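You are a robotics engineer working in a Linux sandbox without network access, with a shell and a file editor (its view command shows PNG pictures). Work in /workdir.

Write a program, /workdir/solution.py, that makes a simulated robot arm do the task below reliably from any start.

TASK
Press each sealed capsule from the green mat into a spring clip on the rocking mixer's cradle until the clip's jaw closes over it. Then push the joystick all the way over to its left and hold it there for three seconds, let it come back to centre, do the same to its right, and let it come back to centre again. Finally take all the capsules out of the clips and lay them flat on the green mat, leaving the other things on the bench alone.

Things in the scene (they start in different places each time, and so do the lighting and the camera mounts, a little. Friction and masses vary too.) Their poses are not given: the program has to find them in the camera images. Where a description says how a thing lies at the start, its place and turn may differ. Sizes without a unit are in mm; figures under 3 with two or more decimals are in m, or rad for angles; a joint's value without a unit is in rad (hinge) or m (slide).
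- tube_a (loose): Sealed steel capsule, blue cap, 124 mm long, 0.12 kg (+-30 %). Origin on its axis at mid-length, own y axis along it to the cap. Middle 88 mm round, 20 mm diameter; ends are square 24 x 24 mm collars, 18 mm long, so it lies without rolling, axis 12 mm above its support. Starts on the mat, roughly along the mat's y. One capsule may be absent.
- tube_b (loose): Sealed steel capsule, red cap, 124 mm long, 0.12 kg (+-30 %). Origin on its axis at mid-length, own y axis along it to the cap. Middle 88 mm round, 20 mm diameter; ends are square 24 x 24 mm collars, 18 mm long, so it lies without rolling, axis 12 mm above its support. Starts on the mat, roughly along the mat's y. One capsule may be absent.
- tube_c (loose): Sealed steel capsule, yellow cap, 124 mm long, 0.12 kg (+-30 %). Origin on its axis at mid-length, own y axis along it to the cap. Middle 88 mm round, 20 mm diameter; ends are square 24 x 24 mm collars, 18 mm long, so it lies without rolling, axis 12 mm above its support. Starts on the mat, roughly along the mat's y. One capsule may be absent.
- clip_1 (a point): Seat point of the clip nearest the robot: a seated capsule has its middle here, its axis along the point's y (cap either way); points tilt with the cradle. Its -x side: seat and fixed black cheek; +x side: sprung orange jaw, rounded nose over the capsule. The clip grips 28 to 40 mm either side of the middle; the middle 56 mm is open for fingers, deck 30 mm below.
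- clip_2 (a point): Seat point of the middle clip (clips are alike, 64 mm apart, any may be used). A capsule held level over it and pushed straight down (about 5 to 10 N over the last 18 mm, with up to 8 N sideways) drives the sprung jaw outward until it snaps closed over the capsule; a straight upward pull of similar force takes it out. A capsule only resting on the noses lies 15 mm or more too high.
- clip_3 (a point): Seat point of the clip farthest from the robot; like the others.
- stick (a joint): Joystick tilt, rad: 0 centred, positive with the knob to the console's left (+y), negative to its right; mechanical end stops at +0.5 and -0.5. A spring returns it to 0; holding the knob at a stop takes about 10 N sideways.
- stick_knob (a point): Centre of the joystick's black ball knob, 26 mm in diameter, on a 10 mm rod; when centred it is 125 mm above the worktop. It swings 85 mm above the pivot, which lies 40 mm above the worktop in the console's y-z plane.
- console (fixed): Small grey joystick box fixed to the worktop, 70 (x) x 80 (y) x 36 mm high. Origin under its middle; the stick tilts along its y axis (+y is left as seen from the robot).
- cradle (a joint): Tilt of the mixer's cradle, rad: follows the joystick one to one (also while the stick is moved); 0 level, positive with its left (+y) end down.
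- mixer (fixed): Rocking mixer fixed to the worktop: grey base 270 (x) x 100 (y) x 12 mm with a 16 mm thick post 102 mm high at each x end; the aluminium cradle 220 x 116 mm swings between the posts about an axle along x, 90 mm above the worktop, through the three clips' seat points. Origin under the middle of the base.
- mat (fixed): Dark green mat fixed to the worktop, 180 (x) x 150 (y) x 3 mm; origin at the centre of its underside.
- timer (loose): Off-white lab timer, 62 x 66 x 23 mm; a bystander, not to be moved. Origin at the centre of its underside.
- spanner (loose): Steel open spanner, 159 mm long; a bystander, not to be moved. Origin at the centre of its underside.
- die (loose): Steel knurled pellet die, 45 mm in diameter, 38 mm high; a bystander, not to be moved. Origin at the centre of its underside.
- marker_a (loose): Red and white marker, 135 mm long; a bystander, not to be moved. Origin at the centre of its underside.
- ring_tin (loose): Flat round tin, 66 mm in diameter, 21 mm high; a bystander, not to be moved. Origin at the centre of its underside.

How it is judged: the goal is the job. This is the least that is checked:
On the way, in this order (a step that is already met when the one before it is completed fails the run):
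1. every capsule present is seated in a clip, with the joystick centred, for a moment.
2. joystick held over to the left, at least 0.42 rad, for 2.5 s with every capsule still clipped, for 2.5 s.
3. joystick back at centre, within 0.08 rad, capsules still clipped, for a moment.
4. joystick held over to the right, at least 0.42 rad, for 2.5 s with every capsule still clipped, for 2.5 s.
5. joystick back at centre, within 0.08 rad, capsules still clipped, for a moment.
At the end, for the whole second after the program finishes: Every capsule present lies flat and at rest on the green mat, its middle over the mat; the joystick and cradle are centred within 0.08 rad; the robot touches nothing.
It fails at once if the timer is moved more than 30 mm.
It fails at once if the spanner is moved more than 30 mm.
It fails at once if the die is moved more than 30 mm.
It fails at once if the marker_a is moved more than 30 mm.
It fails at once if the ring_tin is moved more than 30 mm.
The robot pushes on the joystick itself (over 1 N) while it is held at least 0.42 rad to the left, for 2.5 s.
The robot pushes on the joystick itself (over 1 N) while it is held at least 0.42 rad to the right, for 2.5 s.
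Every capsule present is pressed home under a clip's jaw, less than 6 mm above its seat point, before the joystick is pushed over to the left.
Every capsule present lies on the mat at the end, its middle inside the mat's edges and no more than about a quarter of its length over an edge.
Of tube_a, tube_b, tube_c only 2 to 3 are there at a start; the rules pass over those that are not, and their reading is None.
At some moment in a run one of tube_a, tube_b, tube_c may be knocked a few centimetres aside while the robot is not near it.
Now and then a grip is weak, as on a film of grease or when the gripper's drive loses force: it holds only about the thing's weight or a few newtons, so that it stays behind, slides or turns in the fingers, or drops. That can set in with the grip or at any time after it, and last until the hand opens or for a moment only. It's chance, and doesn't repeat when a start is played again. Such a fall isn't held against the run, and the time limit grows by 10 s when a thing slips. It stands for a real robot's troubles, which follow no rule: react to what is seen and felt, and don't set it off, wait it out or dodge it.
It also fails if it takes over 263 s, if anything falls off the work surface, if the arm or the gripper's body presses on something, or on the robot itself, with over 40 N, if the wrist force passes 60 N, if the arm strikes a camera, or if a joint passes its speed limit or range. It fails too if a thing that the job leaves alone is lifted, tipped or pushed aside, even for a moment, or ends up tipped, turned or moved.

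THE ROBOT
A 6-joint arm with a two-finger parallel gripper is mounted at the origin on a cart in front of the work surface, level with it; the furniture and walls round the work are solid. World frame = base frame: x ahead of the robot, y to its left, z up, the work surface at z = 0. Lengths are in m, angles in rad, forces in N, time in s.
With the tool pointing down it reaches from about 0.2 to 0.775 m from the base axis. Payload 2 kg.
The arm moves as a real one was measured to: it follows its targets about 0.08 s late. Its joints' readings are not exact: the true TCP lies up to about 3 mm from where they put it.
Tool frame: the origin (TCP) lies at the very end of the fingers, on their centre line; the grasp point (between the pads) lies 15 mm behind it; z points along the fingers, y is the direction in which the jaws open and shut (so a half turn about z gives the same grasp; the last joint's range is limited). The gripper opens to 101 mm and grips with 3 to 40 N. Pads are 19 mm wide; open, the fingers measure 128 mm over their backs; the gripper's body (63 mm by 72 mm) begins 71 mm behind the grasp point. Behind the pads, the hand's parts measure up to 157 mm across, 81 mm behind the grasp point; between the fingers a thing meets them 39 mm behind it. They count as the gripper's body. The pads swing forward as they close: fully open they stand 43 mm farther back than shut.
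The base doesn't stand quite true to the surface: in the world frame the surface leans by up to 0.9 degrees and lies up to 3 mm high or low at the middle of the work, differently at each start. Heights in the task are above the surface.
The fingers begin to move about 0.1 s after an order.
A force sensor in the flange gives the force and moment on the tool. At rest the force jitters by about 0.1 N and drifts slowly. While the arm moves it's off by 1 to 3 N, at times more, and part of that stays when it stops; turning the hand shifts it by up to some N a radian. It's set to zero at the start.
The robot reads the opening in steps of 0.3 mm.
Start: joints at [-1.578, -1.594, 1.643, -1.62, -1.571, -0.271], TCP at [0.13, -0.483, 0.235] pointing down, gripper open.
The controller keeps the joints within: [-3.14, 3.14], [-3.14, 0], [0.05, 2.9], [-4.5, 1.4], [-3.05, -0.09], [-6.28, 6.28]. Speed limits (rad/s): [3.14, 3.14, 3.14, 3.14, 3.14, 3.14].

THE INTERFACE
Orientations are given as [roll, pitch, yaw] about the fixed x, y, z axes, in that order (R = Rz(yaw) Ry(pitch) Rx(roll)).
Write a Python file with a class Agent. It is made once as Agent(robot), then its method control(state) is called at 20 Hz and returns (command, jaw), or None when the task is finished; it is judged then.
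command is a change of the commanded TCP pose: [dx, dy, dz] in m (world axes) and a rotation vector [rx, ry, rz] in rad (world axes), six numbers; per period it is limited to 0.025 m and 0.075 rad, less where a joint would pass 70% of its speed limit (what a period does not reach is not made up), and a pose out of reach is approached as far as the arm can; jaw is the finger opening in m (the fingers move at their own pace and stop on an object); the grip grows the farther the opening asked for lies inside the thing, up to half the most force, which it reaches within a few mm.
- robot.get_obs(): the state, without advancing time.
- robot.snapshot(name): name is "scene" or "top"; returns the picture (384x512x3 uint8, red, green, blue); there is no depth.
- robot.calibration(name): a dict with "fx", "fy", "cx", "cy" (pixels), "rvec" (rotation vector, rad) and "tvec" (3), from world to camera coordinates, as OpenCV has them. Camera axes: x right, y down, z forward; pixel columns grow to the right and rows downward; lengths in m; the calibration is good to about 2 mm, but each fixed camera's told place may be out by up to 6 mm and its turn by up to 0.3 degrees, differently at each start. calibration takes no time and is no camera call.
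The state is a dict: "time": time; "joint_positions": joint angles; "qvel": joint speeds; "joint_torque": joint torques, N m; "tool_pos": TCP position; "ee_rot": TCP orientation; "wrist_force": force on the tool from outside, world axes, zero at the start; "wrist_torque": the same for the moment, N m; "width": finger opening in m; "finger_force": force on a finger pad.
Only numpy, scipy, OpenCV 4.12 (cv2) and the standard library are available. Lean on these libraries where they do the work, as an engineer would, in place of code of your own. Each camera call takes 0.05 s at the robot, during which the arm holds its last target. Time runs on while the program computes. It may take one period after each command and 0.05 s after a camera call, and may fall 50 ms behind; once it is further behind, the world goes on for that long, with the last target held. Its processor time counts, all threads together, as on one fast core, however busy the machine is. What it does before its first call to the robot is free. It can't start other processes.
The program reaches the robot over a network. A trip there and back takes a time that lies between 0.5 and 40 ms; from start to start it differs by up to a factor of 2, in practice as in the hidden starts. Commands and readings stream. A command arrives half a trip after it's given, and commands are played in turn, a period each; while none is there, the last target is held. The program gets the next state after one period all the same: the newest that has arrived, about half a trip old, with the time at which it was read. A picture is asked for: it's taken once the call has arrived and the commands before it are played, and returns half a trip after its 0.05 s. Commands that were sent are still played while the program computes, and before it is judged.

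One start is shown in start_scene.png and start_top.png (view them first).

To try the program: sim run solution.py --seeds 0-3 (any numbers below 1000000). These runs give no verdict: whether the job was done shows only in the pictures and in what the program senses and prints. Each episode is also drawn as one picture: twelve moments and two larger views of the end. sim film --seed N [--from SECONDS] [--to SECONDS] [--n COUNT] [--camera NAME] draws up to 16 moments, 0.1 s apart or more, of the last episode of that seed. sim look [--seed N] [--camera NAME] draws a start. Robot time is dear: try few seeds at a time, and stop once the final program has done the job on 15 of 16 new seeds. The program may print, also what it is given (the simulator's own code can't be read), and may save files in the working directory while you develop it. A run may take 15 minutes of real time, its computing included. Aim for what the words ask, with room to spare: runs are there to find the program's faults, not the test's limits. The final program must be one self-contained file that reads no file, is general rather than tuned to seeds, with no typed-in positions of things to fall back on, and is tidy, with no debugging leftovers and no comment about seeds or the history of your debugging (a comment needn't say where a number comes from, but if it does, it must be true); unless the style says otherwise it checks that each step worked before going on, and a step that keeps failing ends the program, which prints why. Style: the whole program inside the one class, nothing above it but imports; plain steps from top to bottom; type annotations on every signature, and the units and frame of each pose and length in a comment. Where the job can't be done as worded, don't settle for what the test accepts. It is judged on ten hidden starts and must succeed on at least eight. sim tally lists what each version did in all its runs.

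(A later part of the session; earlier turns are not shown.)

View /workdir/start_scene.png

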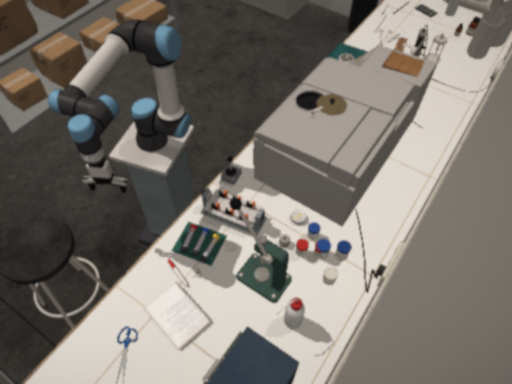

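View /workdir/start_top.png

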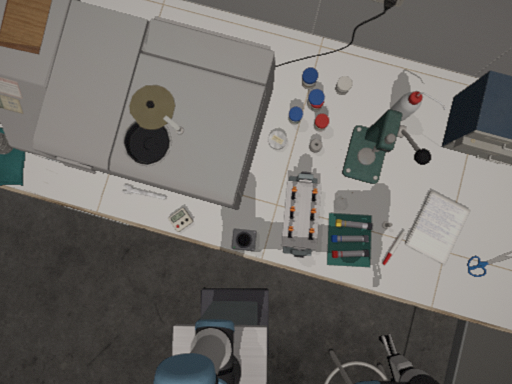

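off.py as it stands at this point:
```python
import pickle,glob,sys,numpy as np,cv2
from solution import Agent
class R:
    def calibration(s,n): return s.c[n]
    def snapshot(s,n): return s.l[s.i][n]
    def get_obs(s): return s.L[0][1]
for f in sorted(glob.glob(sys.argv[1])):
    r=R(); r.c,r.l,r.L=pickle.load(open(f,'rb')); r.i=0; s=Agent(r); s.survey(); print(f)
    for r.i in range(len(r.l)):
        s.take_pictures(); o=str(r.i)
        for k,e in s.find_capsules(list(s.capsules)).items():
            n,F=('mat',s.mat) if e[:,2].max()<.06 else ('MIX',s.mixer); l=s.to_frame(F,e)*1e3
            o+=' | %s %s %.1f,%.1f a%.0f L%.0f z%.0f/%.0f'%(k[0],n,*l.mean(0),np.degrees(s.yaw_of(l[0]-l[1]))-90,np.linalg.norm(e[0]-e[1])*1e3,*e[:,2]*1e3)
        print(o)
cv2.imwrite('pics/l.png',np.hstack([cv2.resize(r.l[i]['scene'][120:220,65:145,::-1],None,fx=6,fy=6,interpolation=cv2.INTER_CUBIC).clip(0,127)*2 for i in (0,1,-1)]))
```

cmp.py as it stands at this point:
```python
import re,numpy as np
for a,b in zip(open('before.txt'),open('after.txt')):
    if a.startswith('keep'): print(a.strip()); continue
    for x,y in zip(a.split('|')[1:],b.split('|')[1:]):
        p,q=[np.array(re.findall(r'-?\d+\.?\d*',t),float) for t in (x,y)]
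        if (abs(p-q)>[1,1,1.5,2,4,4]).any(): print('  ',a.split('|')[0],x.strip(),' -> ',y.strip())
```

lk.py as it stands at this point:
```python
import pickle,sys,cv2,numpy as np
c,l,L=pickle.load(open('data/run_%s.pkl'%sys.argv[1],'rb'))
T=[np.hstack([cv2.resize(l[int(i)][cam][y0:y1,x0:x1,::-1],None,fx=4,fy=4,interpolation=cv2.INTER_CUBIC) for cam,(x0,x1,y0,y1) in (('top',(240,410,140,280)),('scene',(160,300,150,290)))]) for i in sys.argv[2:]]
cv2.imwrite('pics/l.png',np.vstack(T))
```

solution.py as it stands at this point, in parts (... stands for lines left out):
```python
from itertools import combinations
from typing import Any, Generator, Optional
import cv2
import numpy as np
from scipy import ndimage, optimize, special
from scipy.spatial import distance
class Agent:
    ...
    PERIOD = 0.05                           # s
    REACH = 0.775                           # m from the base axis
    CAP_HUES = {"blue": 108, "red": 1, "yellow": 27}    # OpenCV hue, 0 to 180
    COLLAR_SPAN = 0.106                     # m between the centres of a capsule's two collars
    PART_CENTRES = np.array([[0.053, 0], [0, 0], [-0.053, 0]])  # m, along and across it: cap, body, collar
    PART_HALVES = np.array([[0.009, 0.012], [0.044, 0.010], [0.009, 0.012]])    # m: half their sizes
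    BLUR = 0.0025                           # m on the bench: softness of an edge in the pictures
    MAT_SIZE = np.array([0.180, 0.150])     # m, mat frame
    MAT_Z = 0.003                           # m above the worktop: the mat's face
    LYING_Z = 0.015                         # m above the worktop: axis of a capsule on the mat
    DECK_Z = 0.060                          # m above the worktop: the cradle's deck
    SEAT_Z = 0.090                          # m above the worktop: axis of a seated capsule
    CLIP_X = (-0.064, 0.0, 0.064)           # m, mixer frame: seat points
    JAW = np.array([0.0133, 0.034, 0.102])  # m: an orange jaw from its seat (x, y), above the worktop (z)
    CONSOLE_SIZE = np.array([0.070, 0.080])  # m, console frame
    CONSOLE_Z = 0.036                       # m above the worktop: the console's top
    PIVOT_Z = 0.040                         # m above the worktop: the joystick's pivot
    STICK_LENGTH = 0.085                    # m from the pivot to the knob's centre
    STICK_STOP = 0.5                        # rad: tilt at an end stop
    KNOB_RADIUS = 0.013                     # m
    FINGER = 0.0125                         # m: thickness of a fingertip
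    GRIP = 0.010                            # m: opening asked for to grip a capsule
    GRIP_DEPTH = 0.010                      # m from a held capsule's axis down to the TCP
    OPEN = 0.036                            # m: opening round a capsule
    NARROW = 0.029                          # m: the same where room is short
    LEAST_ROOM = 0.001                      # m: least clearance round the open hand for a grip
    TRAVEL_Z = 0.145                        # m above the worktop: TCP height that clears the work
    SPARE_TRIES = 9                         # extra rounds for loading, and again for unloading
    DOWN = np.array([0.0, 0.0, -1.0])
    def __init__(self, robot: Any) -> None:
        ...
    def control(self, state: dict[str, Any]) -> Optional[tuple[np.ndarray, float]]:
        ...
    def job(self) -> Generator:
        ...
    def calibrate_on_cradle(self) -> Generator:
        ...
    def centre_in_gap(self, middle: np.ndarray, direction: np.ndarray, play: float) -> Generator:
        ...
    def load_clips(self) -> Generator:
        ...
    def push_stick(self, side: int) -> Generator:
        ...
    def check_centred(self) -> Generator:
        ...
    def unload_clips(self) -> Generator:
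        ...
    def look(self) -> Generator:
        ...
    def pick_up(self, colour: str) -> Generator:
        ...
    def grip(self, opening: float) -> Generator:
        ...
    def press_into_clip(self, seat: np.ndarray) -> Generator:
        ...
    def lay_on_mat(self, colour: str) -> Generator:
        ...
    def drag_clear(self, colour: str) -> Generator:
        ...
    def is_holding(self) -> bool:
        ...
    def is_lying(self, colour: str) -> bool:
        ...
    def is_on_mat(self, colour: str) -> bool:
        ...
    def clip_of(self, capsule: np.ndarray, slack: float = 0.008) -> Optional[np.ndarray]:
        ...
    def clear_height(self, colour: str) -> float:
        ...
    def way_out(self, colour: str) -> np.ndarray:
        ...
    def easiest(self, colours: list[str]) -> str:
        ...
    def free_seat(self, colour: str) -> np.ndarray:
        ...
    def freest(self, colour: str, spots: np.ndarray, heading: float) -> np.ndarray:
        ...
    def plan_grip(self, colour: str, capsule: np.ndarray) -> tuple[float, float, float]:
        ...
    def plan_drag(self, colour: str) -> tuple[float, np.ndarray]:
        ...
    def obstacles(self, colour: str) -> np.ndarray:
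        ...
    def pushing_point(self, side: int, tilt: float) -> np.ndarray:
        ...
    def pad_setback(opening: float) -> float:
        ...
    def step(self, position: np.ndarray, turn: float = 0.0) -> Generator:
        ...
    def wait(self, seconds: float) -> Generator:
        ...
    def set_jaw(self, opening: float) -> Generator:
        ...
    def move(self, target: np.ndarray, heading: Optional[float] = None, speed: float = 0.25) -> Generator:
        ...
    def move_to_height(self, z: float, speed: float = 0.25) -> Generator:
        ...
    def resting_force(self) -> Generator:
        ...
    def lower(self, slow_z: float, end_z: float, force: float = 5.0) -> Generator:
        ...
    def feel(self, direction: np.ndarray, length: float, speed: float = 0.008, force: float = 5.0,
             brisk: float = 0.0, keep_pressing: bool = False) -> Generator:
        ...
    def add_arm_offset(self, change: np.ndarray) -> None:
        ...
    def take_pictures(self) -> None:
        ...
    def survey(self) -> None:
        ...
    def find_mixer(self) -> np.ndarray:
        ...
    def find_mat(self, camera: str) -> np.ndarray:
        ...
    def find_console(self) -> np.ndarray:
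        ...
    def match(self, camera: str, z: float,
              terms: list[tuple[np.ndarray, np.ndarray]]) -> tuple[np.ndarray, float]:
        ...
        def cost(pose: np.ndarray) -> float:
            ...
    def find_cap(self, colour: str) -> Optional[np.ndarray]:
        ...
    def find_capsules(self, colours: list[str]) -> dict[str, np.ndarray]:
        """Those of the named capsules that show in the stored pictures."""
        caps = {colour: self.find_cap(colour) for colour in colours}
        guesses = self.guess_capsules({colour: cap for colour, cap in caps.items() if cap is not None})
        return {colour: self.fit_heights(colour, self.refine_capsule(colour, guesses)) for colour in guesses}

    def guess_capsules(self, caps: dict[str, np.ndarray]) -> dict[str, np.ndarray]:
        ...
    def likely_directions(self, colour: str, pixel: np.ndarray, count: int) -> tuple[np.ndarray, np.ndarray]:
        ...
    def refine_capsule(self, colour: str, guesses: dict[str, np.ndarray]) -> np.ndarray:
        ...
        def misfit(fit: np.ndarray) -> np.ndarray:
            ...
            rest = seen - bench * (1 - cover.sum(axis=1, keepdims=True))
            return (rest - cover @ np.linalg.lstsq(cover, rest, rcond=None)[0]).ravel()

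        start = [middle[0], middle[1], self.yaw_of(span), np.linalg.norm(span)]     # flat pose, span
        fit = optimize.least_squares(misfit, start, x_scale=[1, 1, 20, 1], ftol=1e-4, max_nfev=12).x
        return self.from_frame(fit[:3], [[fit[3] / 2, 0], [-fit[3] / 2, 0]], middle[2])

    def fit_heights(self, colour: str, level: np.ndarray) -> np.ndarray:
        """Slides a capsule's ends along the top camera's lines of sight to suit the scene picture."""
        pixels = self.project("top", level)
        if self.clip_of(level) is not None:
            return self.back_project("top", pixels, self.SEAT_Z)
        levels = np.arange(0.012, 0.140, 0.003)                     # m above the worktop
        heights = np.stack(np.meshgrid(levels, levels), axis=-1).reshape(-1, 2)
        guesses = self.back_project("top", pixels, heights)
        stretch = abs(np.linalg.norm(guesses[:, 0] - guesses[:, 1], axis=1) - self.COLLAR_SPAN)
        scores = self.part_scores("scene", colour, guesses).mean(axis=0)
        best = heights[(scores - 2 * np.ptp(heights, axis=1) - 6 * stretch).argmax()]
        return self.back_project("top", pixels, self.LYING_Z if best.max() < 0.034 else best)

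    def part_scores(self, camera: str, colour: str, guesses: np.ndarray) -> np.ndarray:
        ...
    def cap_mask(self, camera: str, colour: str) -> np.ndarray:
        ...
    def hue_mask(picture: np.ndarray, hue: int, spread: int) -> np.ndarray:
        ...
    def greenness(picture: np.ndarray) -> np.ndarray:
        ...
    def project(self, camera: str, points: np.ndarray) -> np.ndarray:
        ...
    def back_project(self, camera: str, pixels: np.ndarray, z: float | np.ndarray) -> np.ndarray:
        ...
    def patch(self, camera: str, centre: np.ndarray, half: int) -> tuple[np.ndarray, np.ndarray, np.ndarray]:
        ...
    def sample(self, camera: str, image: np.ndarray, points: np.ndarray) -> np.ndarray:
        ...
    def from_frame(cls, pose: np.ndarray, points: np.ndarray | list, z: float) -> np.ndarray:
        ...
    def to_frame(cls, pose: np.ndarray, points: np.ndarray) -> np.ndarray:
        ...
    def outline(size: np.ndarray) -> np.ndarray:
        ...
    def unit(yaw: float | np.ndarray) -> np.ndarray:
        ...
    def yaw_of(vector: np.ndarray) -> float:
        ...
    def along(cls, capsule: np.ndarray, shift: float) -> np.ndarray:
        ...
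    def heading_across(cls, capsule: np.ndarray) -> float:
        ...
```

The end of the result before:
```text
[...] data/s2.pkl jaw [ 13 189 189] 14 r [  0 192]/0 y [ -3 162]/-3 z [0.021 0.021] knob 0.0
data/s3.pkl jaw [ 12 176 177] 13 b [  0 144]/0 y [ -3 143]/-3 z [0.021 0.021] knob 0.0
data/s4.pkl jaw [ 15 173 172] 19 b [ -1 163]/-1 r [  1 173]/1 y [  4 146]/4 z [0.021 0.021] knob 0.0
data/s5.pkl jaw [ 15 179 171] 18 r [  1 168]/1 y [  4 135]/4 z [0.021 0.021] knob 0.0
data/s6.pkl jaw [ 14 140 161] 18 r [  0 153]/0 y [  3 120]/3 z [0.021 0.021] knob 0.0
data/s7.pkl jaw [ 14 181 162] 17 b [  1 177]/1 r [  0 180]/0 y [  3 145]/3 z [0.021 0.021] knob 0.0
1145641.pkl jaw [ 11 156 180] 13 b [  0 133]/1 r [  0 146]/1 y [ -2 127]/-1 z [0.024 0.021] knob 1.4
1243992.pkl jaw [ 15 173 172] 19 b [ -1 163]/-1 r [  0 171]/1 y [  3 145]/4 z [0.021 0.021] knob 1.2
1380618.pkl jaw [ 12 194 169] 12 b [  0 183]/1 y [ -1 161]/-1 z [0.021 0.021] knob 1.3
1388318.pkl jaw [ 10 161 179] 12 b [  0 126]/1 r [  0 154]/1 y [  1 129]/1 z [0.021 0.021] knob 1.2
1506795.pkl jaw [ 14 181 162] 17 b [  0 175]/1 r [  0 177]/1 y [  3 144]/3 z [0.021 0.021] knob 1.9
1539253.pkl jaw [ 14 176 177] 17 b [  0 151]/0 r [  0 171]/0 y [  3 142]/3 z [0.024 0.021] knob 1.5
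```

```bash
cd /workdir; cat > syn.py <<'E'
import pickle,glob,sys,numpy as np,cv2
from solution import Agent
from scipy.spatial.distance import cdist
rng=np.random.default_rng(0)
class R:
    def calibration(s,n): return s.c[n]
    def snapshot(s,n): return s.l[s.i][n]
    def get_obs(s): return s.L[0][1]
bad=[];N=0
for f in sys.argv[1:]:
    r=R(); d=pickle.load(open(f,'rb'))
    if isinstance(d,dict): d=({n:d[n+'_cal'] for n in('top','scene')},[{n:d[n][0] for n in('top','scene')}],[(0,d['st'])])
    r.c,r.l,r.L=d; r.i=0; s=Agent(r); s.survey(); P0=dict(s.pictures); C0=s.capsules; E=[]
    for t in range(25):
        T={}; yaw=s.mat[2]+np.pi/2+rng.normal()*.15; m=s.from_frame(s.mat,rng.uniform(-.05,.05,2),.015)
        for k in rng.permutation(list(C0)):
            u=s.unit(yaw+rng.normal()*rng.choice([.02,.3])); mm=m+u*rng.normal()*.02; dd=s.unit(yaw+np.pi/2)*rng.choice([-1,1])
            while True:
                c=np.array([mm+.053*u,mm-.053*u])
                if all(cdist(np.linspace(*c,40),np.linspace(*o,40)).min()>.0225 for o in T.values()): break
                mm=mm+dd*.001
            T[k]=c
        if min(abs(s.to_frame(s.mixer,c)[:,1]).min() for c in T.values())<.07: continue
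        for cam in P0:
            im=s.empty_bench[cam].copy()
            for k,c in T.items():
                Q=[s.project(cam,s.from_frame(np.r_[e.mean(0)[:2],s.yaw_of(e[0]-e[1])],np.array([[1,1],[1,-1],[-1,-1],[-1,1]])*[.066,.0115],.018)).astype(np.float32) for e in (C0[k],c)]
                w=cv2.warpPerspective(P0[cam],cv2.getPerspectiveTransform(*Q),(512,384),flags=cv2.INTER_CUBIC)
                a=cv2.resize(cv2.fillConvexPoly(np.zeros((384*4,2048),np.float32),np.int32(Q[1]*4+2),1),(512,384),interpolation=cv2.INTER_AREA)[...,None]
                im=im*(1-a)+w*a
            s.pictures[cam]=im.clip(0,255)
        F=s.find_capsules(list(T)); e=max(np.linalg.norm(F[k]-T[k],axis=1).max() if k in F else 1 for k in T); E.append(e); N+=1
        if e>.006: bad.append(cv2.resize(s.pictures['top'][160:290,280:410,::-1],None,fx=3,fy=3)); print('  ',{k:((F[k]-T[k])*1e3).round().tolist() for k in F})
    print(f,len(E),np.percentile(E,[50,100]).round(4))
print(len(bad),N)
if bad: cv2.imwrite('pics/l.png',np.hstack(bad[:5]))
E
python3 syn.py data/s?.pkl keep/b_run_{1145641,1380618,1388318,1539253}.pkl; sed -n 1,330p solution.py; awk 'length>112' solution.py
```

```text
   {np.str_('blue'): [[1.0, 5.0, 12.0], [0.0, 5.0, 27.0]], np.str_('red'): [[-0.0, 3.0, -0.0], [0.0, -2.0, -0.0]]}
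data/s0.pkl 25 [0.0037 0.0276]
data/s1.pkl 25 [0.003 0.004]
data/s2.pkl 25 [0.0043 0.0051]
data/s3.pkl 25 [0.0034 0.0038]
data/s4.pkl 22 [0.0036 0.0041]
data/s5.pkl 23 [0.0028 0.0044]
data/s6.pkl 25 [0.0034 0.0039]
data/s7.pkl 19 [0.0037 0.004 ]
   {np.str_('yellow'): [[-0.0, 1.0, 9.0], [-1.0, 9.0, 48.0]], np.str_('blue'): [[0.0, 3.0, -0.0], [0.0, -0.0, -0.0]], np.str_('red'): [[1.0, 3.0, -0.0], [0.0, -1.0, -0.0]]}
keep/b_run_1145641.pkl 21 [0.0036 0.0488]
keep/b_run_1380618.pkl 23 [0.0033 0.0045]
keep/b_run_1388318.pkl 21 [0.0039 0.0045]
keep/b_run_1539253.pkl 25 [0.0036 0.0044]
2 279
from itertools import combinations
from typing import Any, Generator, Optional

import cv2
import numpy as np
from scipy import ndimage, optimize, special
from scipy.spatial import distance


class Agent:
    """Clips the capsules into the mixer, rocks it with the joystick and lays them back on the mat.

    Lengths are in m, angles in rad, forces in N and times in s. Positions are in the bench frame
    unless a comment says otherwise: the world's axes, x and y as the top camera sees them, z above
    the worktop. Touching the cradle gives the arm's offset from that frame.
    A flat pose is [x, y, yaw]. A capsule is a 2 x 3 array: the centres of its cap and of its
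    plain collar. The hand always points down; its heading is the yaw of the line its jaws move on.
    """

    PERIOD = 0.05                           # s
    REACH = 0.775                           # m from the base axis

    CAP_HUES = {"blue": 108, "red": 1, "yellow": 27}    # OpenCV hue, 0 to 180
    COLLAR_SPAN = 0.106                     # m between the centres of a capsule's two collars
    PART_CENTRES = np.array([[0.053, 0], [0, 0], [-0.053, 0]])  # m, along and across it: cap, body, collar
    PART_HALVES = np.array([[0.009, 0.012], [0.044, 0.010], [0.009, 0.012]])    # m: half their sizes
    BLUR = 0.0025                           # m on the bench: softness of an edge in the pictures
    MAT_SIZE = np.array([0.180, 0.150])     # m, mat frame
    MAT_Z = 0.003                           # m above the worktop: the mat's face
    LYING_Z = 0.015                         # m above the worktop: axis of a capsule on the mat
    DECK_Z = 0.060                          # m above the worktop: the cradle's deck
    SEAT_Z = 0.090                          # m above the worktop: axis of a seated capsule
    CLIP_X = (-0.064, 0.0, 0.064)           # m, mixer frame: seat points
    JAW = np.array([0.0133, 0.034, 0.102])  # m: an orange jaw from its seat (x, y), above the worktop (z)
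    CONSOLE_SIZE = np.array([0.070, 0.080])  # m, console frame
    CONSOLE_Z = 0.036                       # m above the worktop: the console's top
    PIVOT_Z = 0.040                         # m above the worktop: the joystick's pivot
    STICK_LENGTH = 0.085                    # m from the pivot to the knob's centre
    STICK_STOP = 0.5                        # rad: tilt at an end stop
    KNOB_RADIUS = 0.013                     # m

    FINGER = 0.0125                         # m: thickness of a fingertip
    GRIP = 0.010                            # m: opening asked for to grip a capsule
    GRIP_DEPTH = 0.010                      # m from a held capsule's axis down to the TCP
    OPEN = 0.036                            # m: opening round a capsule
    NARROW = 0.029                          # m: the same where room is short
    LEAST_ROOM = 0.001                      # m: least clearance round the open hand for a grip
    TRAVEL_Z = 0.145                        # m above the worktop: TCP height that clears the work
    SPARE_TRIES = 9                         # extra rounds for loading, and again for unloading
    DOWN = np.array([0.0, 0.0, -1.0])

    def __init__(self, robot: Any) -> None:
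        self.robot = robot
        self.state: dict[str, Any] = robot.get_obs()
        self.position = np.array(self.state["tool_pos"])            # m, bench frame: commanded TCP
        self.heading = float(self.state["ee_rot"][2]) + np.pi / 2   # rad: commanded heading
        self.jaw = float(self.state["width"])                       # m: commanded opening
        self.parking = (self.position, self.heading)                # where the arm hides nothing
        self.arm_offset = np.zeros(3)                               # m: TCP reading less bench position

        self.cameras: dict[str, np.ndarray] = {}        # matrices from world directions to pixels
        self.camera_place: dict[str, np.ndarray] = {}   # m, bench frame
        for camera in ("top", "scene"):
            told = robot.calibration(camera)
            rotation = cv2.Rodrigues(np.array(told["rvec"], float))[0]
            lens = np.array([[told["fx"], 0, told["cx"]], [0, told["fy"], told["cy"]], [0, 0, 1]])
            self.cameras[camera] = lens @ rotation
            self.camera_place[camera] = -rotation.T @ told["tvec"]
        self.pictures: dict[str, np.ndarray] = {}
        self.empty_bench: dict[str, np.ndarray] = {}    # the first pictures, capsules painted out
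        self.steel_colours: dict[str, np.ndarray] = {}  # RGB of a capsule's body and plain collar

        self.mixer = self.console = self.mat = np.zeros(3)          # flat poses, set by survey()
        self.capsules: dict[str, np.ndarray] = {}                   # by cap colour, as last seen
        self.failed_picks = dict.fromkeys(self.CAP_HUES, 0)         # in a row, by cap colour
        self.held_offset = np.zeros(2)      # m, along and across the heading: a held capsule's middle
        self.steps = self.job()

    def control(self, state: dict[str, Any]) -> Optional[tuple[np.ndarray, float]]:
        """Plays the job one period at a time."""
        self.state = state
        try:
            return next(self.steps, None)
        except RuntimeError as reason:
            print(f"Stopped: {reason}.")
            return None

    # ------------------------------------------------------------------ the job

    def job(self) -> Generator:
        """The whole task. Like every step below, it yields one command per period."""
        self.survey()
        yield from self.calibrate_on_cradle()
        yield from self.load_clips()
        yield from self.push_stick(+1)
        yield from self.check_centred()
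        yield from self.push_stick(-1)
        yield from self.check_centred()
        yield from self.unload_clips()
        print(f"Done: {len(self.capsules)} capsules mixed and back on the mat.")

    def calibrate_on_cradle(self) -> Generator:
        """Measures the arm's offset by touching the cradle's deck, end plates and middle cheeks."""
        self.jaw = 0.0
        yield from self.move(self.from_frame(self.mixer, [0, 0], self.TRAVEL_Z), self.mixer[2])
        yield from self.move_to_height(0.120)
        deck = yield from self.lower(self.DECK_Z + 0.009, self.DECK_Z - 0.012)
        if deck is None or deck[2] > self.DECK_Z + 0.012:
            raise RuntimeError("the cradle's deck was not felt where it was seen")
        self.add_arm_offset(np.array([0, 0, deck[2] - self.DECK_Z]))

        # m, mixer frame: the middle of each gap, and the shut fingers' play to either side of it
        yield from self.centre_in_gap(self.from_frame(self.mixer, [0, 0], self.DECK_Z + 0.020),
                                      self.unit(self.mixer[2]), 0.0938)
        yield from self.centre_in_gap(self.from_frame(self.mixer, [-0.016, 0], self.DECK_Z + 0.015),
                                      self.unit(self.mixer[2] + np.pi / 2), 0.0166)

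    def centre_in_gap(self, middle: np.ndarray, direction: np.ndarray, play: float) -> Generator:
        """Touches both sides of a gap and corrects the arm's offset along the direction across it."""
        for _ in range(3):
            yield from self.move(middle)
            yield from self.move(middle - direction * max(play - 0.018, 0.0), speed=0.1)
            first = yield from self.feel(-direction, 0.036, speed=0.014)
            if first is None:
                continue
            yield from self.move(first + direction * (2 * play - 0.005), speed=0.12)
            second = yield from self.feel(direction, 0.008, speed=0.014)
            if second is not None and abs((second - first) @ direction - 2 * play) < 0.003:
                self.add_arm_offset(direction * (((first + second) / 2 - middle) @ direction))
                yield from self.move(middle, speed=0.12)
                return
        raise RuntimeError("the cradle's sides were not felt where they were seen")

    def load_clips(self) -> Generator:
        """Goes on until every capsule has been felt to be home and is seen in its clip."""
        home: set[str] = set()
        for _ in range(len(self.capsules) + self.SPARE_TRIES):
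            yield from self.look()
            home = {colour for colour in home if self.clip_of(self.capsules[colour]) is not None}
            loose = [colour for colour in self.capsules if colour not in home]
            if not loose:
                return
            colour = self.easiest(loose)
            if not (yield from self.pick_up(colour)):
                continue
            # Only a level capsule held by its middle fits a clip; any other goes by way of the mat.
            centred = self.is_lying(colour) and np.linalg.norm(self.held_offset) < 0.002
            seen_whole = not self.way_out(colour).any()
            if centred and seen_whole and (yield from self.press_into_clip(self.free_seat(colour))):
                home.add(colour)
            elif self.is_holding():
                yield from self.lay_on_mat(colour)
        raise RuntimeError("the capsules could not all be seated in the clips")

    def push_stick(self, side: int) -> Generator:
        """Holds the joystick at its left (+1) or right (-1) stop for 3 s, then lets it back."""
        direction = side * self.unit(self.console[2] + np.pi / 2)
        beside = self.pushing_point(side, 0.0) - 0.012 * direction
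        tilts = np.linspace(0.0, self.STICK_STOP - 0.09, 22)        # rad
        expected = self.pushing_point(side, self.STICK_STOP)
        onward = expected - self.pushing_point(side, self.STICK_STOP - 0.01)
        onward /= np.linalg.norm(onward)
        self.jaw = 0.0
        yield from self.move(np.append(beside[:2], self.TRAVEL_Z + 0.015), self.console[2] + np.pi / 2)
        yield from self.move(beside, speed=0.08)
        for _ in range(3):
            unloaded = yield from self.resting_force()
            yield from self.move(self.pushing_point(side, 0.0), speed=0.03)
            for tilt in tilts:
                yield from self.step(self.pushing_point(side, tilt))
            stop = yield from self.feel(onward, 0.016, force=10.0, keep_pressing=True)
            held = stop is not None and (expected - stop) @ direction < 0.004
            until = self.state["time"] + 3.2
            while held and self.state["time"] < until:
                yield from self.step(self.position)
                held = (unloaded - self.state["wrist_force"]) @ direction > 6.0

            yield from self.move(self.pushing_point(side, tilts[-1]))
            for tilt in tilts[::-1]:
                yield from self.step(self.pushing_point(side, tilt))
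            yield from self.move(beside, speed=0.03)
            if held:
                yield from self.move_to_height(self.TRAVEL_Z + 0.015)
                return
        raise RuntimeError("the joystick could not be held at its end stop")

    def check_centred(self) -> Generator:
        """Sees that the knob is back where it stood at first and that the capsules are still clipped."""
        yield from self.look()
        knob = self.from_frame(self.console, [0, 0], self.PIVOT_Z + self.STICK_LENGTH)
        rows, columns, _ = self.patch("scene", knob, 5)
        if abs(self.pictures["scene"] - self.empty_bench["scene"])[rows, columns].mean() > 10:
            raise RuntimeError("the joystick did not come back to centre")
        if any(self.clip_of(capsule, slack=0.014) is None for capsule in self.capsules.values()):
            raise RuntimeError("a capsule came out of its clip while it was rocked")

    def unload_clips(self) -> Generator:
        """Goes on until every capsule is seen lying flat on the mat."""
        for _ in range(len(self.capsules) + self.SPARE_TRIES):
            yield from self.look()
            astray = [colour for colour in self.capsules if not self.is_on_mat(colour)]
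            if not astray:
                return
            colour = self.easiest(astray)
            if (yield from self.pick_up(colour)):
                yield from self.lay_on_mat(colour)
        raise RuntimeError("the capsules could not all be laid on the mat")

    # ------------------------------------------------------------------ handling a capsule

    def look(self) -> Generator:
        """Parks the arm and finds every capsule again."""
        yield from self.move_to_height(max(self.position[2], self.TRAVEL_Z))
        yield from self.move(*self.parking)
        for _ in range(3):
            yield from self.wait(0.2)
            self.take_pictures()
            found = self.find_capsules(list(self.capsules))
            if len(found) == len(self.capsules):
                self.capsules = found
                return
        raise RuntimeError("a capsule is out of sight")

    def pick_up(self, colour: str) -> Generator:
        """Lifts a capsule from wherever it is, or makes room round it. Returns whether it is held."""
        capsule = self.capsules[colour]
        seat = self.clip_of(capsule)
        if seat is not None:
            point, heading, opening, depth = seat, self.mixer[2], self.OPEN, self.GRIP_DEPTH
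        else:
            room, shift, opening = self.plan_grip(colour, capsule)
            if room < self.LEAST_ROOM and self.is_lying(colour):
                yield from self.drag_clear(colour)
                return False
            point, heading = self.along(capsule, shift), self.heading_across(capsule)
            depth = 0.030 if self.is_lying(colour) else 0.016       # m from the axis down to the TCP
        if not self.is_lying(colour):
            # Its height is seen only roughly: after two failures, grip higher, then lower (m).
            point[2] += (0.0, 0.0, 0.012, -0.012)[self.failed_picks[colour] % 4]
        self.failed_picks[colour] += 1

        self.held_offset = self.to_frame(np.append(point[:2], heading), capsule.mean(axis=0)) * [0, 1]
        self.jaw = opening
        yield from self.move(np.append(point[:2], max(self.TRAVEL_Z, point[2] + 0.03)), heading)
        yield from self.move_to_height(self.clear_height(colour))
        floor = yield from self.lower(point[2] - self.GRIP_DEPTH, point[2] - depth)
        if floor is not None:
            tips = floor[2] + self.pad_setback(opening)             # m above the worktop
            if tips > point[2] + 0.002:
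                print(f"The fingers were blocked above the {colour} capsule.")
                return False
            yield from self.move_to_height(tips + 0.002)

        if not (yield from self.grip(opening)):
            print(f"No firm grip on the {colour} capsule.")
            return False
        if (yield from self.feel(-self.DOWN, 0.020, speed=0.03, force=25.0)) is not None:
            print(f"The {colour} capsule is stuck.")
            yield from self.set_jaw(opening)
            return False
        yield from self.move(self.position + self.way_out(colour), speed=0.04)
        yield from self.move_to_height(max(self.position[2], self.TRAVEL_Z))
        if not self.is_holding():
            print(f"The {colour} capsule slipped out while being lifted.")
            return False
        self.failed_picks[colour] = 0
        return True

    def grip(self, opening: float) -> Generator:
        """Shuts the fingers, and once more from the opening (m) if the grip feels weak."""
        for _ in range(2):
            yield from self.set_jaw(self.GRIP)
            if self.is_holding() and self.state["finger_force"] > 8.0:
                return True
            yield from self.set_jaw(opening)
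        return False

    def press_into_clip(self, seat: np.ndarray) -> Generator:
        """Snaps the held capsule into a clip. Returns whether it was felt to be home."""
        lead = 0.0005 * self.unit(self.mixer[2])        # m: towards the jaw, which yields
        yield from self.move(np.append(seat[:2], self.TRAVEL_Z) + lead, self.mixer[2])
        yield from self.move_to_height(self.SEAT_Z + 0.042)
        if not self.is_holding():
            print("A capsule fell on the way to its clip.")
            return False
        bottom = self.SEAT_Z - self.GRIP_DEPTH          # m above the worktop: TCP when it is home
        stop = yield from self.lower(bottom + 0.004, bottom - 0.002, force=18.0)
        if stop is not None and stop[2] > bottom + 0.006:
            print("A capsule would not enter its clip.")
            yield from self.move_to_height(self.TRAVEL_Z, speed=0.04)
            return False

        # The capsule may have slid in the fingers: a press on its top finishes and proves the seating.
        top = self.SEAT_Z + 0.010                       # m above the worktop
        yield from self.set_jaw(self.OPEN)
        yield from self.move_to_height(top + 0.030)
        yield from self.set_jaw(0.0)
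        stop = yield from self.lower(top + 0.004, top - 0.004, force=16.0)
        if stop is None or stop[2] > top + 0.003:
            print("A capsule was not felt to be home in its clip.")
            return False
        return True

    def lay_on_mat(self, colour: str) -> Generator:
        """Sets the held capsule down on a free part of the mat and lets go."""
        rows = (-0.05, 0.0, 0.05, -0.025, 0.025, -0.066, 0.066)     # m, mat frame
        spots = self.from_frame(self.mat, [[x, 0] for x in rows], self.LYING_Z)
        spot = self.freest(colour, spots, self.mat[2])
        above = self.from_frame(np.append(spot[:2], self.mat[2]), -self.held_offset, self.position[2])
        yield from self.move(above, self.mat[2])
        yield from self.move_to_height(0.060)           # clear even if it has turned in the fingers
        if not self.is_holding():
            print(f"The {colour} capsule fell on the way to the mat.")
            return
        bottom = self.LYING_Z - self.GRIP_DEPTH         # m above the worktop: TCP when it is down
        yield from self.lower(bottom + 0.006, bottom - 0.012)
        yield from self.set_jaw(self.NARROW)
        yield from self.move_to_height(self.position[2] + 0.025, speed=0.06)

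    def drag_clear(self, colour: str) -> Generator:
        """Draws a hemmed-in capsule sideways with the shut fingertips pressed on its top."""
        print(f"Making room round the {colour} capsule.")
        middle = self.capsules[colour].mean(axis=0)
        _, stroke = self.plan_drag(colour)
        length = np.linalg.norm(stroke)
        way = stroke / length
        self.jaw = 0.0
        yield from self.move(np.append(middle[:2], self.TRAVEL_Z) - 0.004 * way, self.mixer[2])
        yield from self.move_to_height(self.clear_height(colour))
        unloaded = yield from self.resting_force()
[ WARN:0@66.902] global loadsave.cpp:1063 imwrite_ Unsupported depth image for selected encoder is fallbacked to CV_8U.
```

```bash
cd /workdir; python3 - <<'E'
def rep(s,a,b):
    assert s.count(a)==1,a
    return s.replace(a,b)
s=open('solution.py').read()
s=rep(s,'''        return {colour: self.fit_heights(colour, self.refine_capsule(colour, guesses)) for colour in guesses}
''','''        outlines = {colour: self.refine_capsule(colour, guesses) for colour in guesses}
        return {colour: self.fit_heights(colour, outlines) for colour in outlines}
''')
s=rep(s,s[s.index("    def fit_heights"):s.index("        levels = np.arange")],'''    def fit_heights(self, colour: str, outlines: dict[str, np.ndarray]) -> np.ndarray:
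        """Slides the ends of one of these level capsules along the top camera's lines of sight."""
        pixels = self.project("top", outlines[colour])
        if self.clip_of(outlines[colour]) is not None:
            return self.back_project("top", pixels, self.SEAT_Z)

        # Seen at full length over the mat and crossing no other capsule, it has nothing to lean on.
        flat = self.back_project("top", pixels, self.LYING_Z)
        lines = {name: np.linspace(*ends, 24) for name, ends in outlines.items()}
        apart = all(distance.cdist(lines[colour], lines[name]).min() > 0.019 for name in lines.keys() - {colour})
        over_mat = (abs(self.to_frame(self.mat, flat.mean(axis=0))) < self.MAT_SIZE / 2).all()
        if apart and over_mat and np.linalg.norm(flat[0] - flat[1]) > self.COLLAR_SPAN - 0.003:
            return flat

        # Elsewhere the scene picture decides; level wins a near tie.
''')
open('solution.py','w').write(s)
E
cp after.txt before.txt; python3 off.py 'keep/*' > after.txt; python3 cmp.py | grep -v keep; sim run solution.py --seeds 10,100-104
```

```text
seed 10: ran (160.28 s, 2.37 s of it while the program computed)
  peaks (forces smoothed over 0.04 s; joint_speed as a share of its limit): {'wrist_N': 24.58, 'joint_speed': 0.37}
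  printed:
    Making room round the yellow capsule.
    Done: 3 capsules mixed and back on the mat.
seed 100: ran (159.23 s, 2.39 s of it while the program computed)
  peaks (forces smoothed over 0.04 s; joint_speed as a share of its limit): {'wrist_N': 23.25, 'joint_speed': 0.35}
  printed:
    The blue capsule slipped out while being lifted.
    Done: 3 capsules mixed and back on the mat.
seed 101: ran (119.42 s, 1.46 s of it while the program computed)
  peaks (forces smoothed over 0.04 s; joint_speed as a share of its limit): {'wrist_N': 23.48, 'joint_speed': 0.32}
  printed:
    Done: 2 capsules mixed and back on the mat.
seed 102: ran (121.17 s, 1.63 s of it while the program computed)
  peaks (forces smoothed over 0.04 s; joint_speed as a share of its limit): {'wrist_N': 22.82, 'joint_speed': 0.35}
  printed:
    Done: 2 capsules mixed and back on the mat.
seed 103: ran (142.82 s, 1.51 s of it while the program computed)
  peaks (forces smoothed over 0.04 s; joint_speed as a share of its limit): {'wrist_N': 24.43, 'joint_speed': 0.31}
  printed:
    The fingers were blocked above the blue capsule.
    Making room round the blue capsule.
    The blue capsule slipped out while being lifted.
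    Done: 2 capsules mixed and back on the mat.
seed 104: ran (119.58 s, 1.65 s of it while the program computed)
  peaks (forces smoothed over 0.04 s; joint_speed as a share of its limit): {'wrist_N': 26.63, 'joint_speed': 0.31}
  printed:
    Done: 2 capsules mixed and back on the mat.
seed 10 drawn, picture: /workdir/pics/film_28_10.png
seed 100 drawn, picture: /workdir/pics/film_28_100.png
seed 101 drawn, picture: /workdir/pics/film_28_101.png
seed 102 drawn, picture: /workdir/pics/film_28_102.png
seed 103 drawn, picture: /workdir/pics/film_28_103.png
seed 104 drawn, picture: /workdir/pics/film_28_104.png
6 run
```

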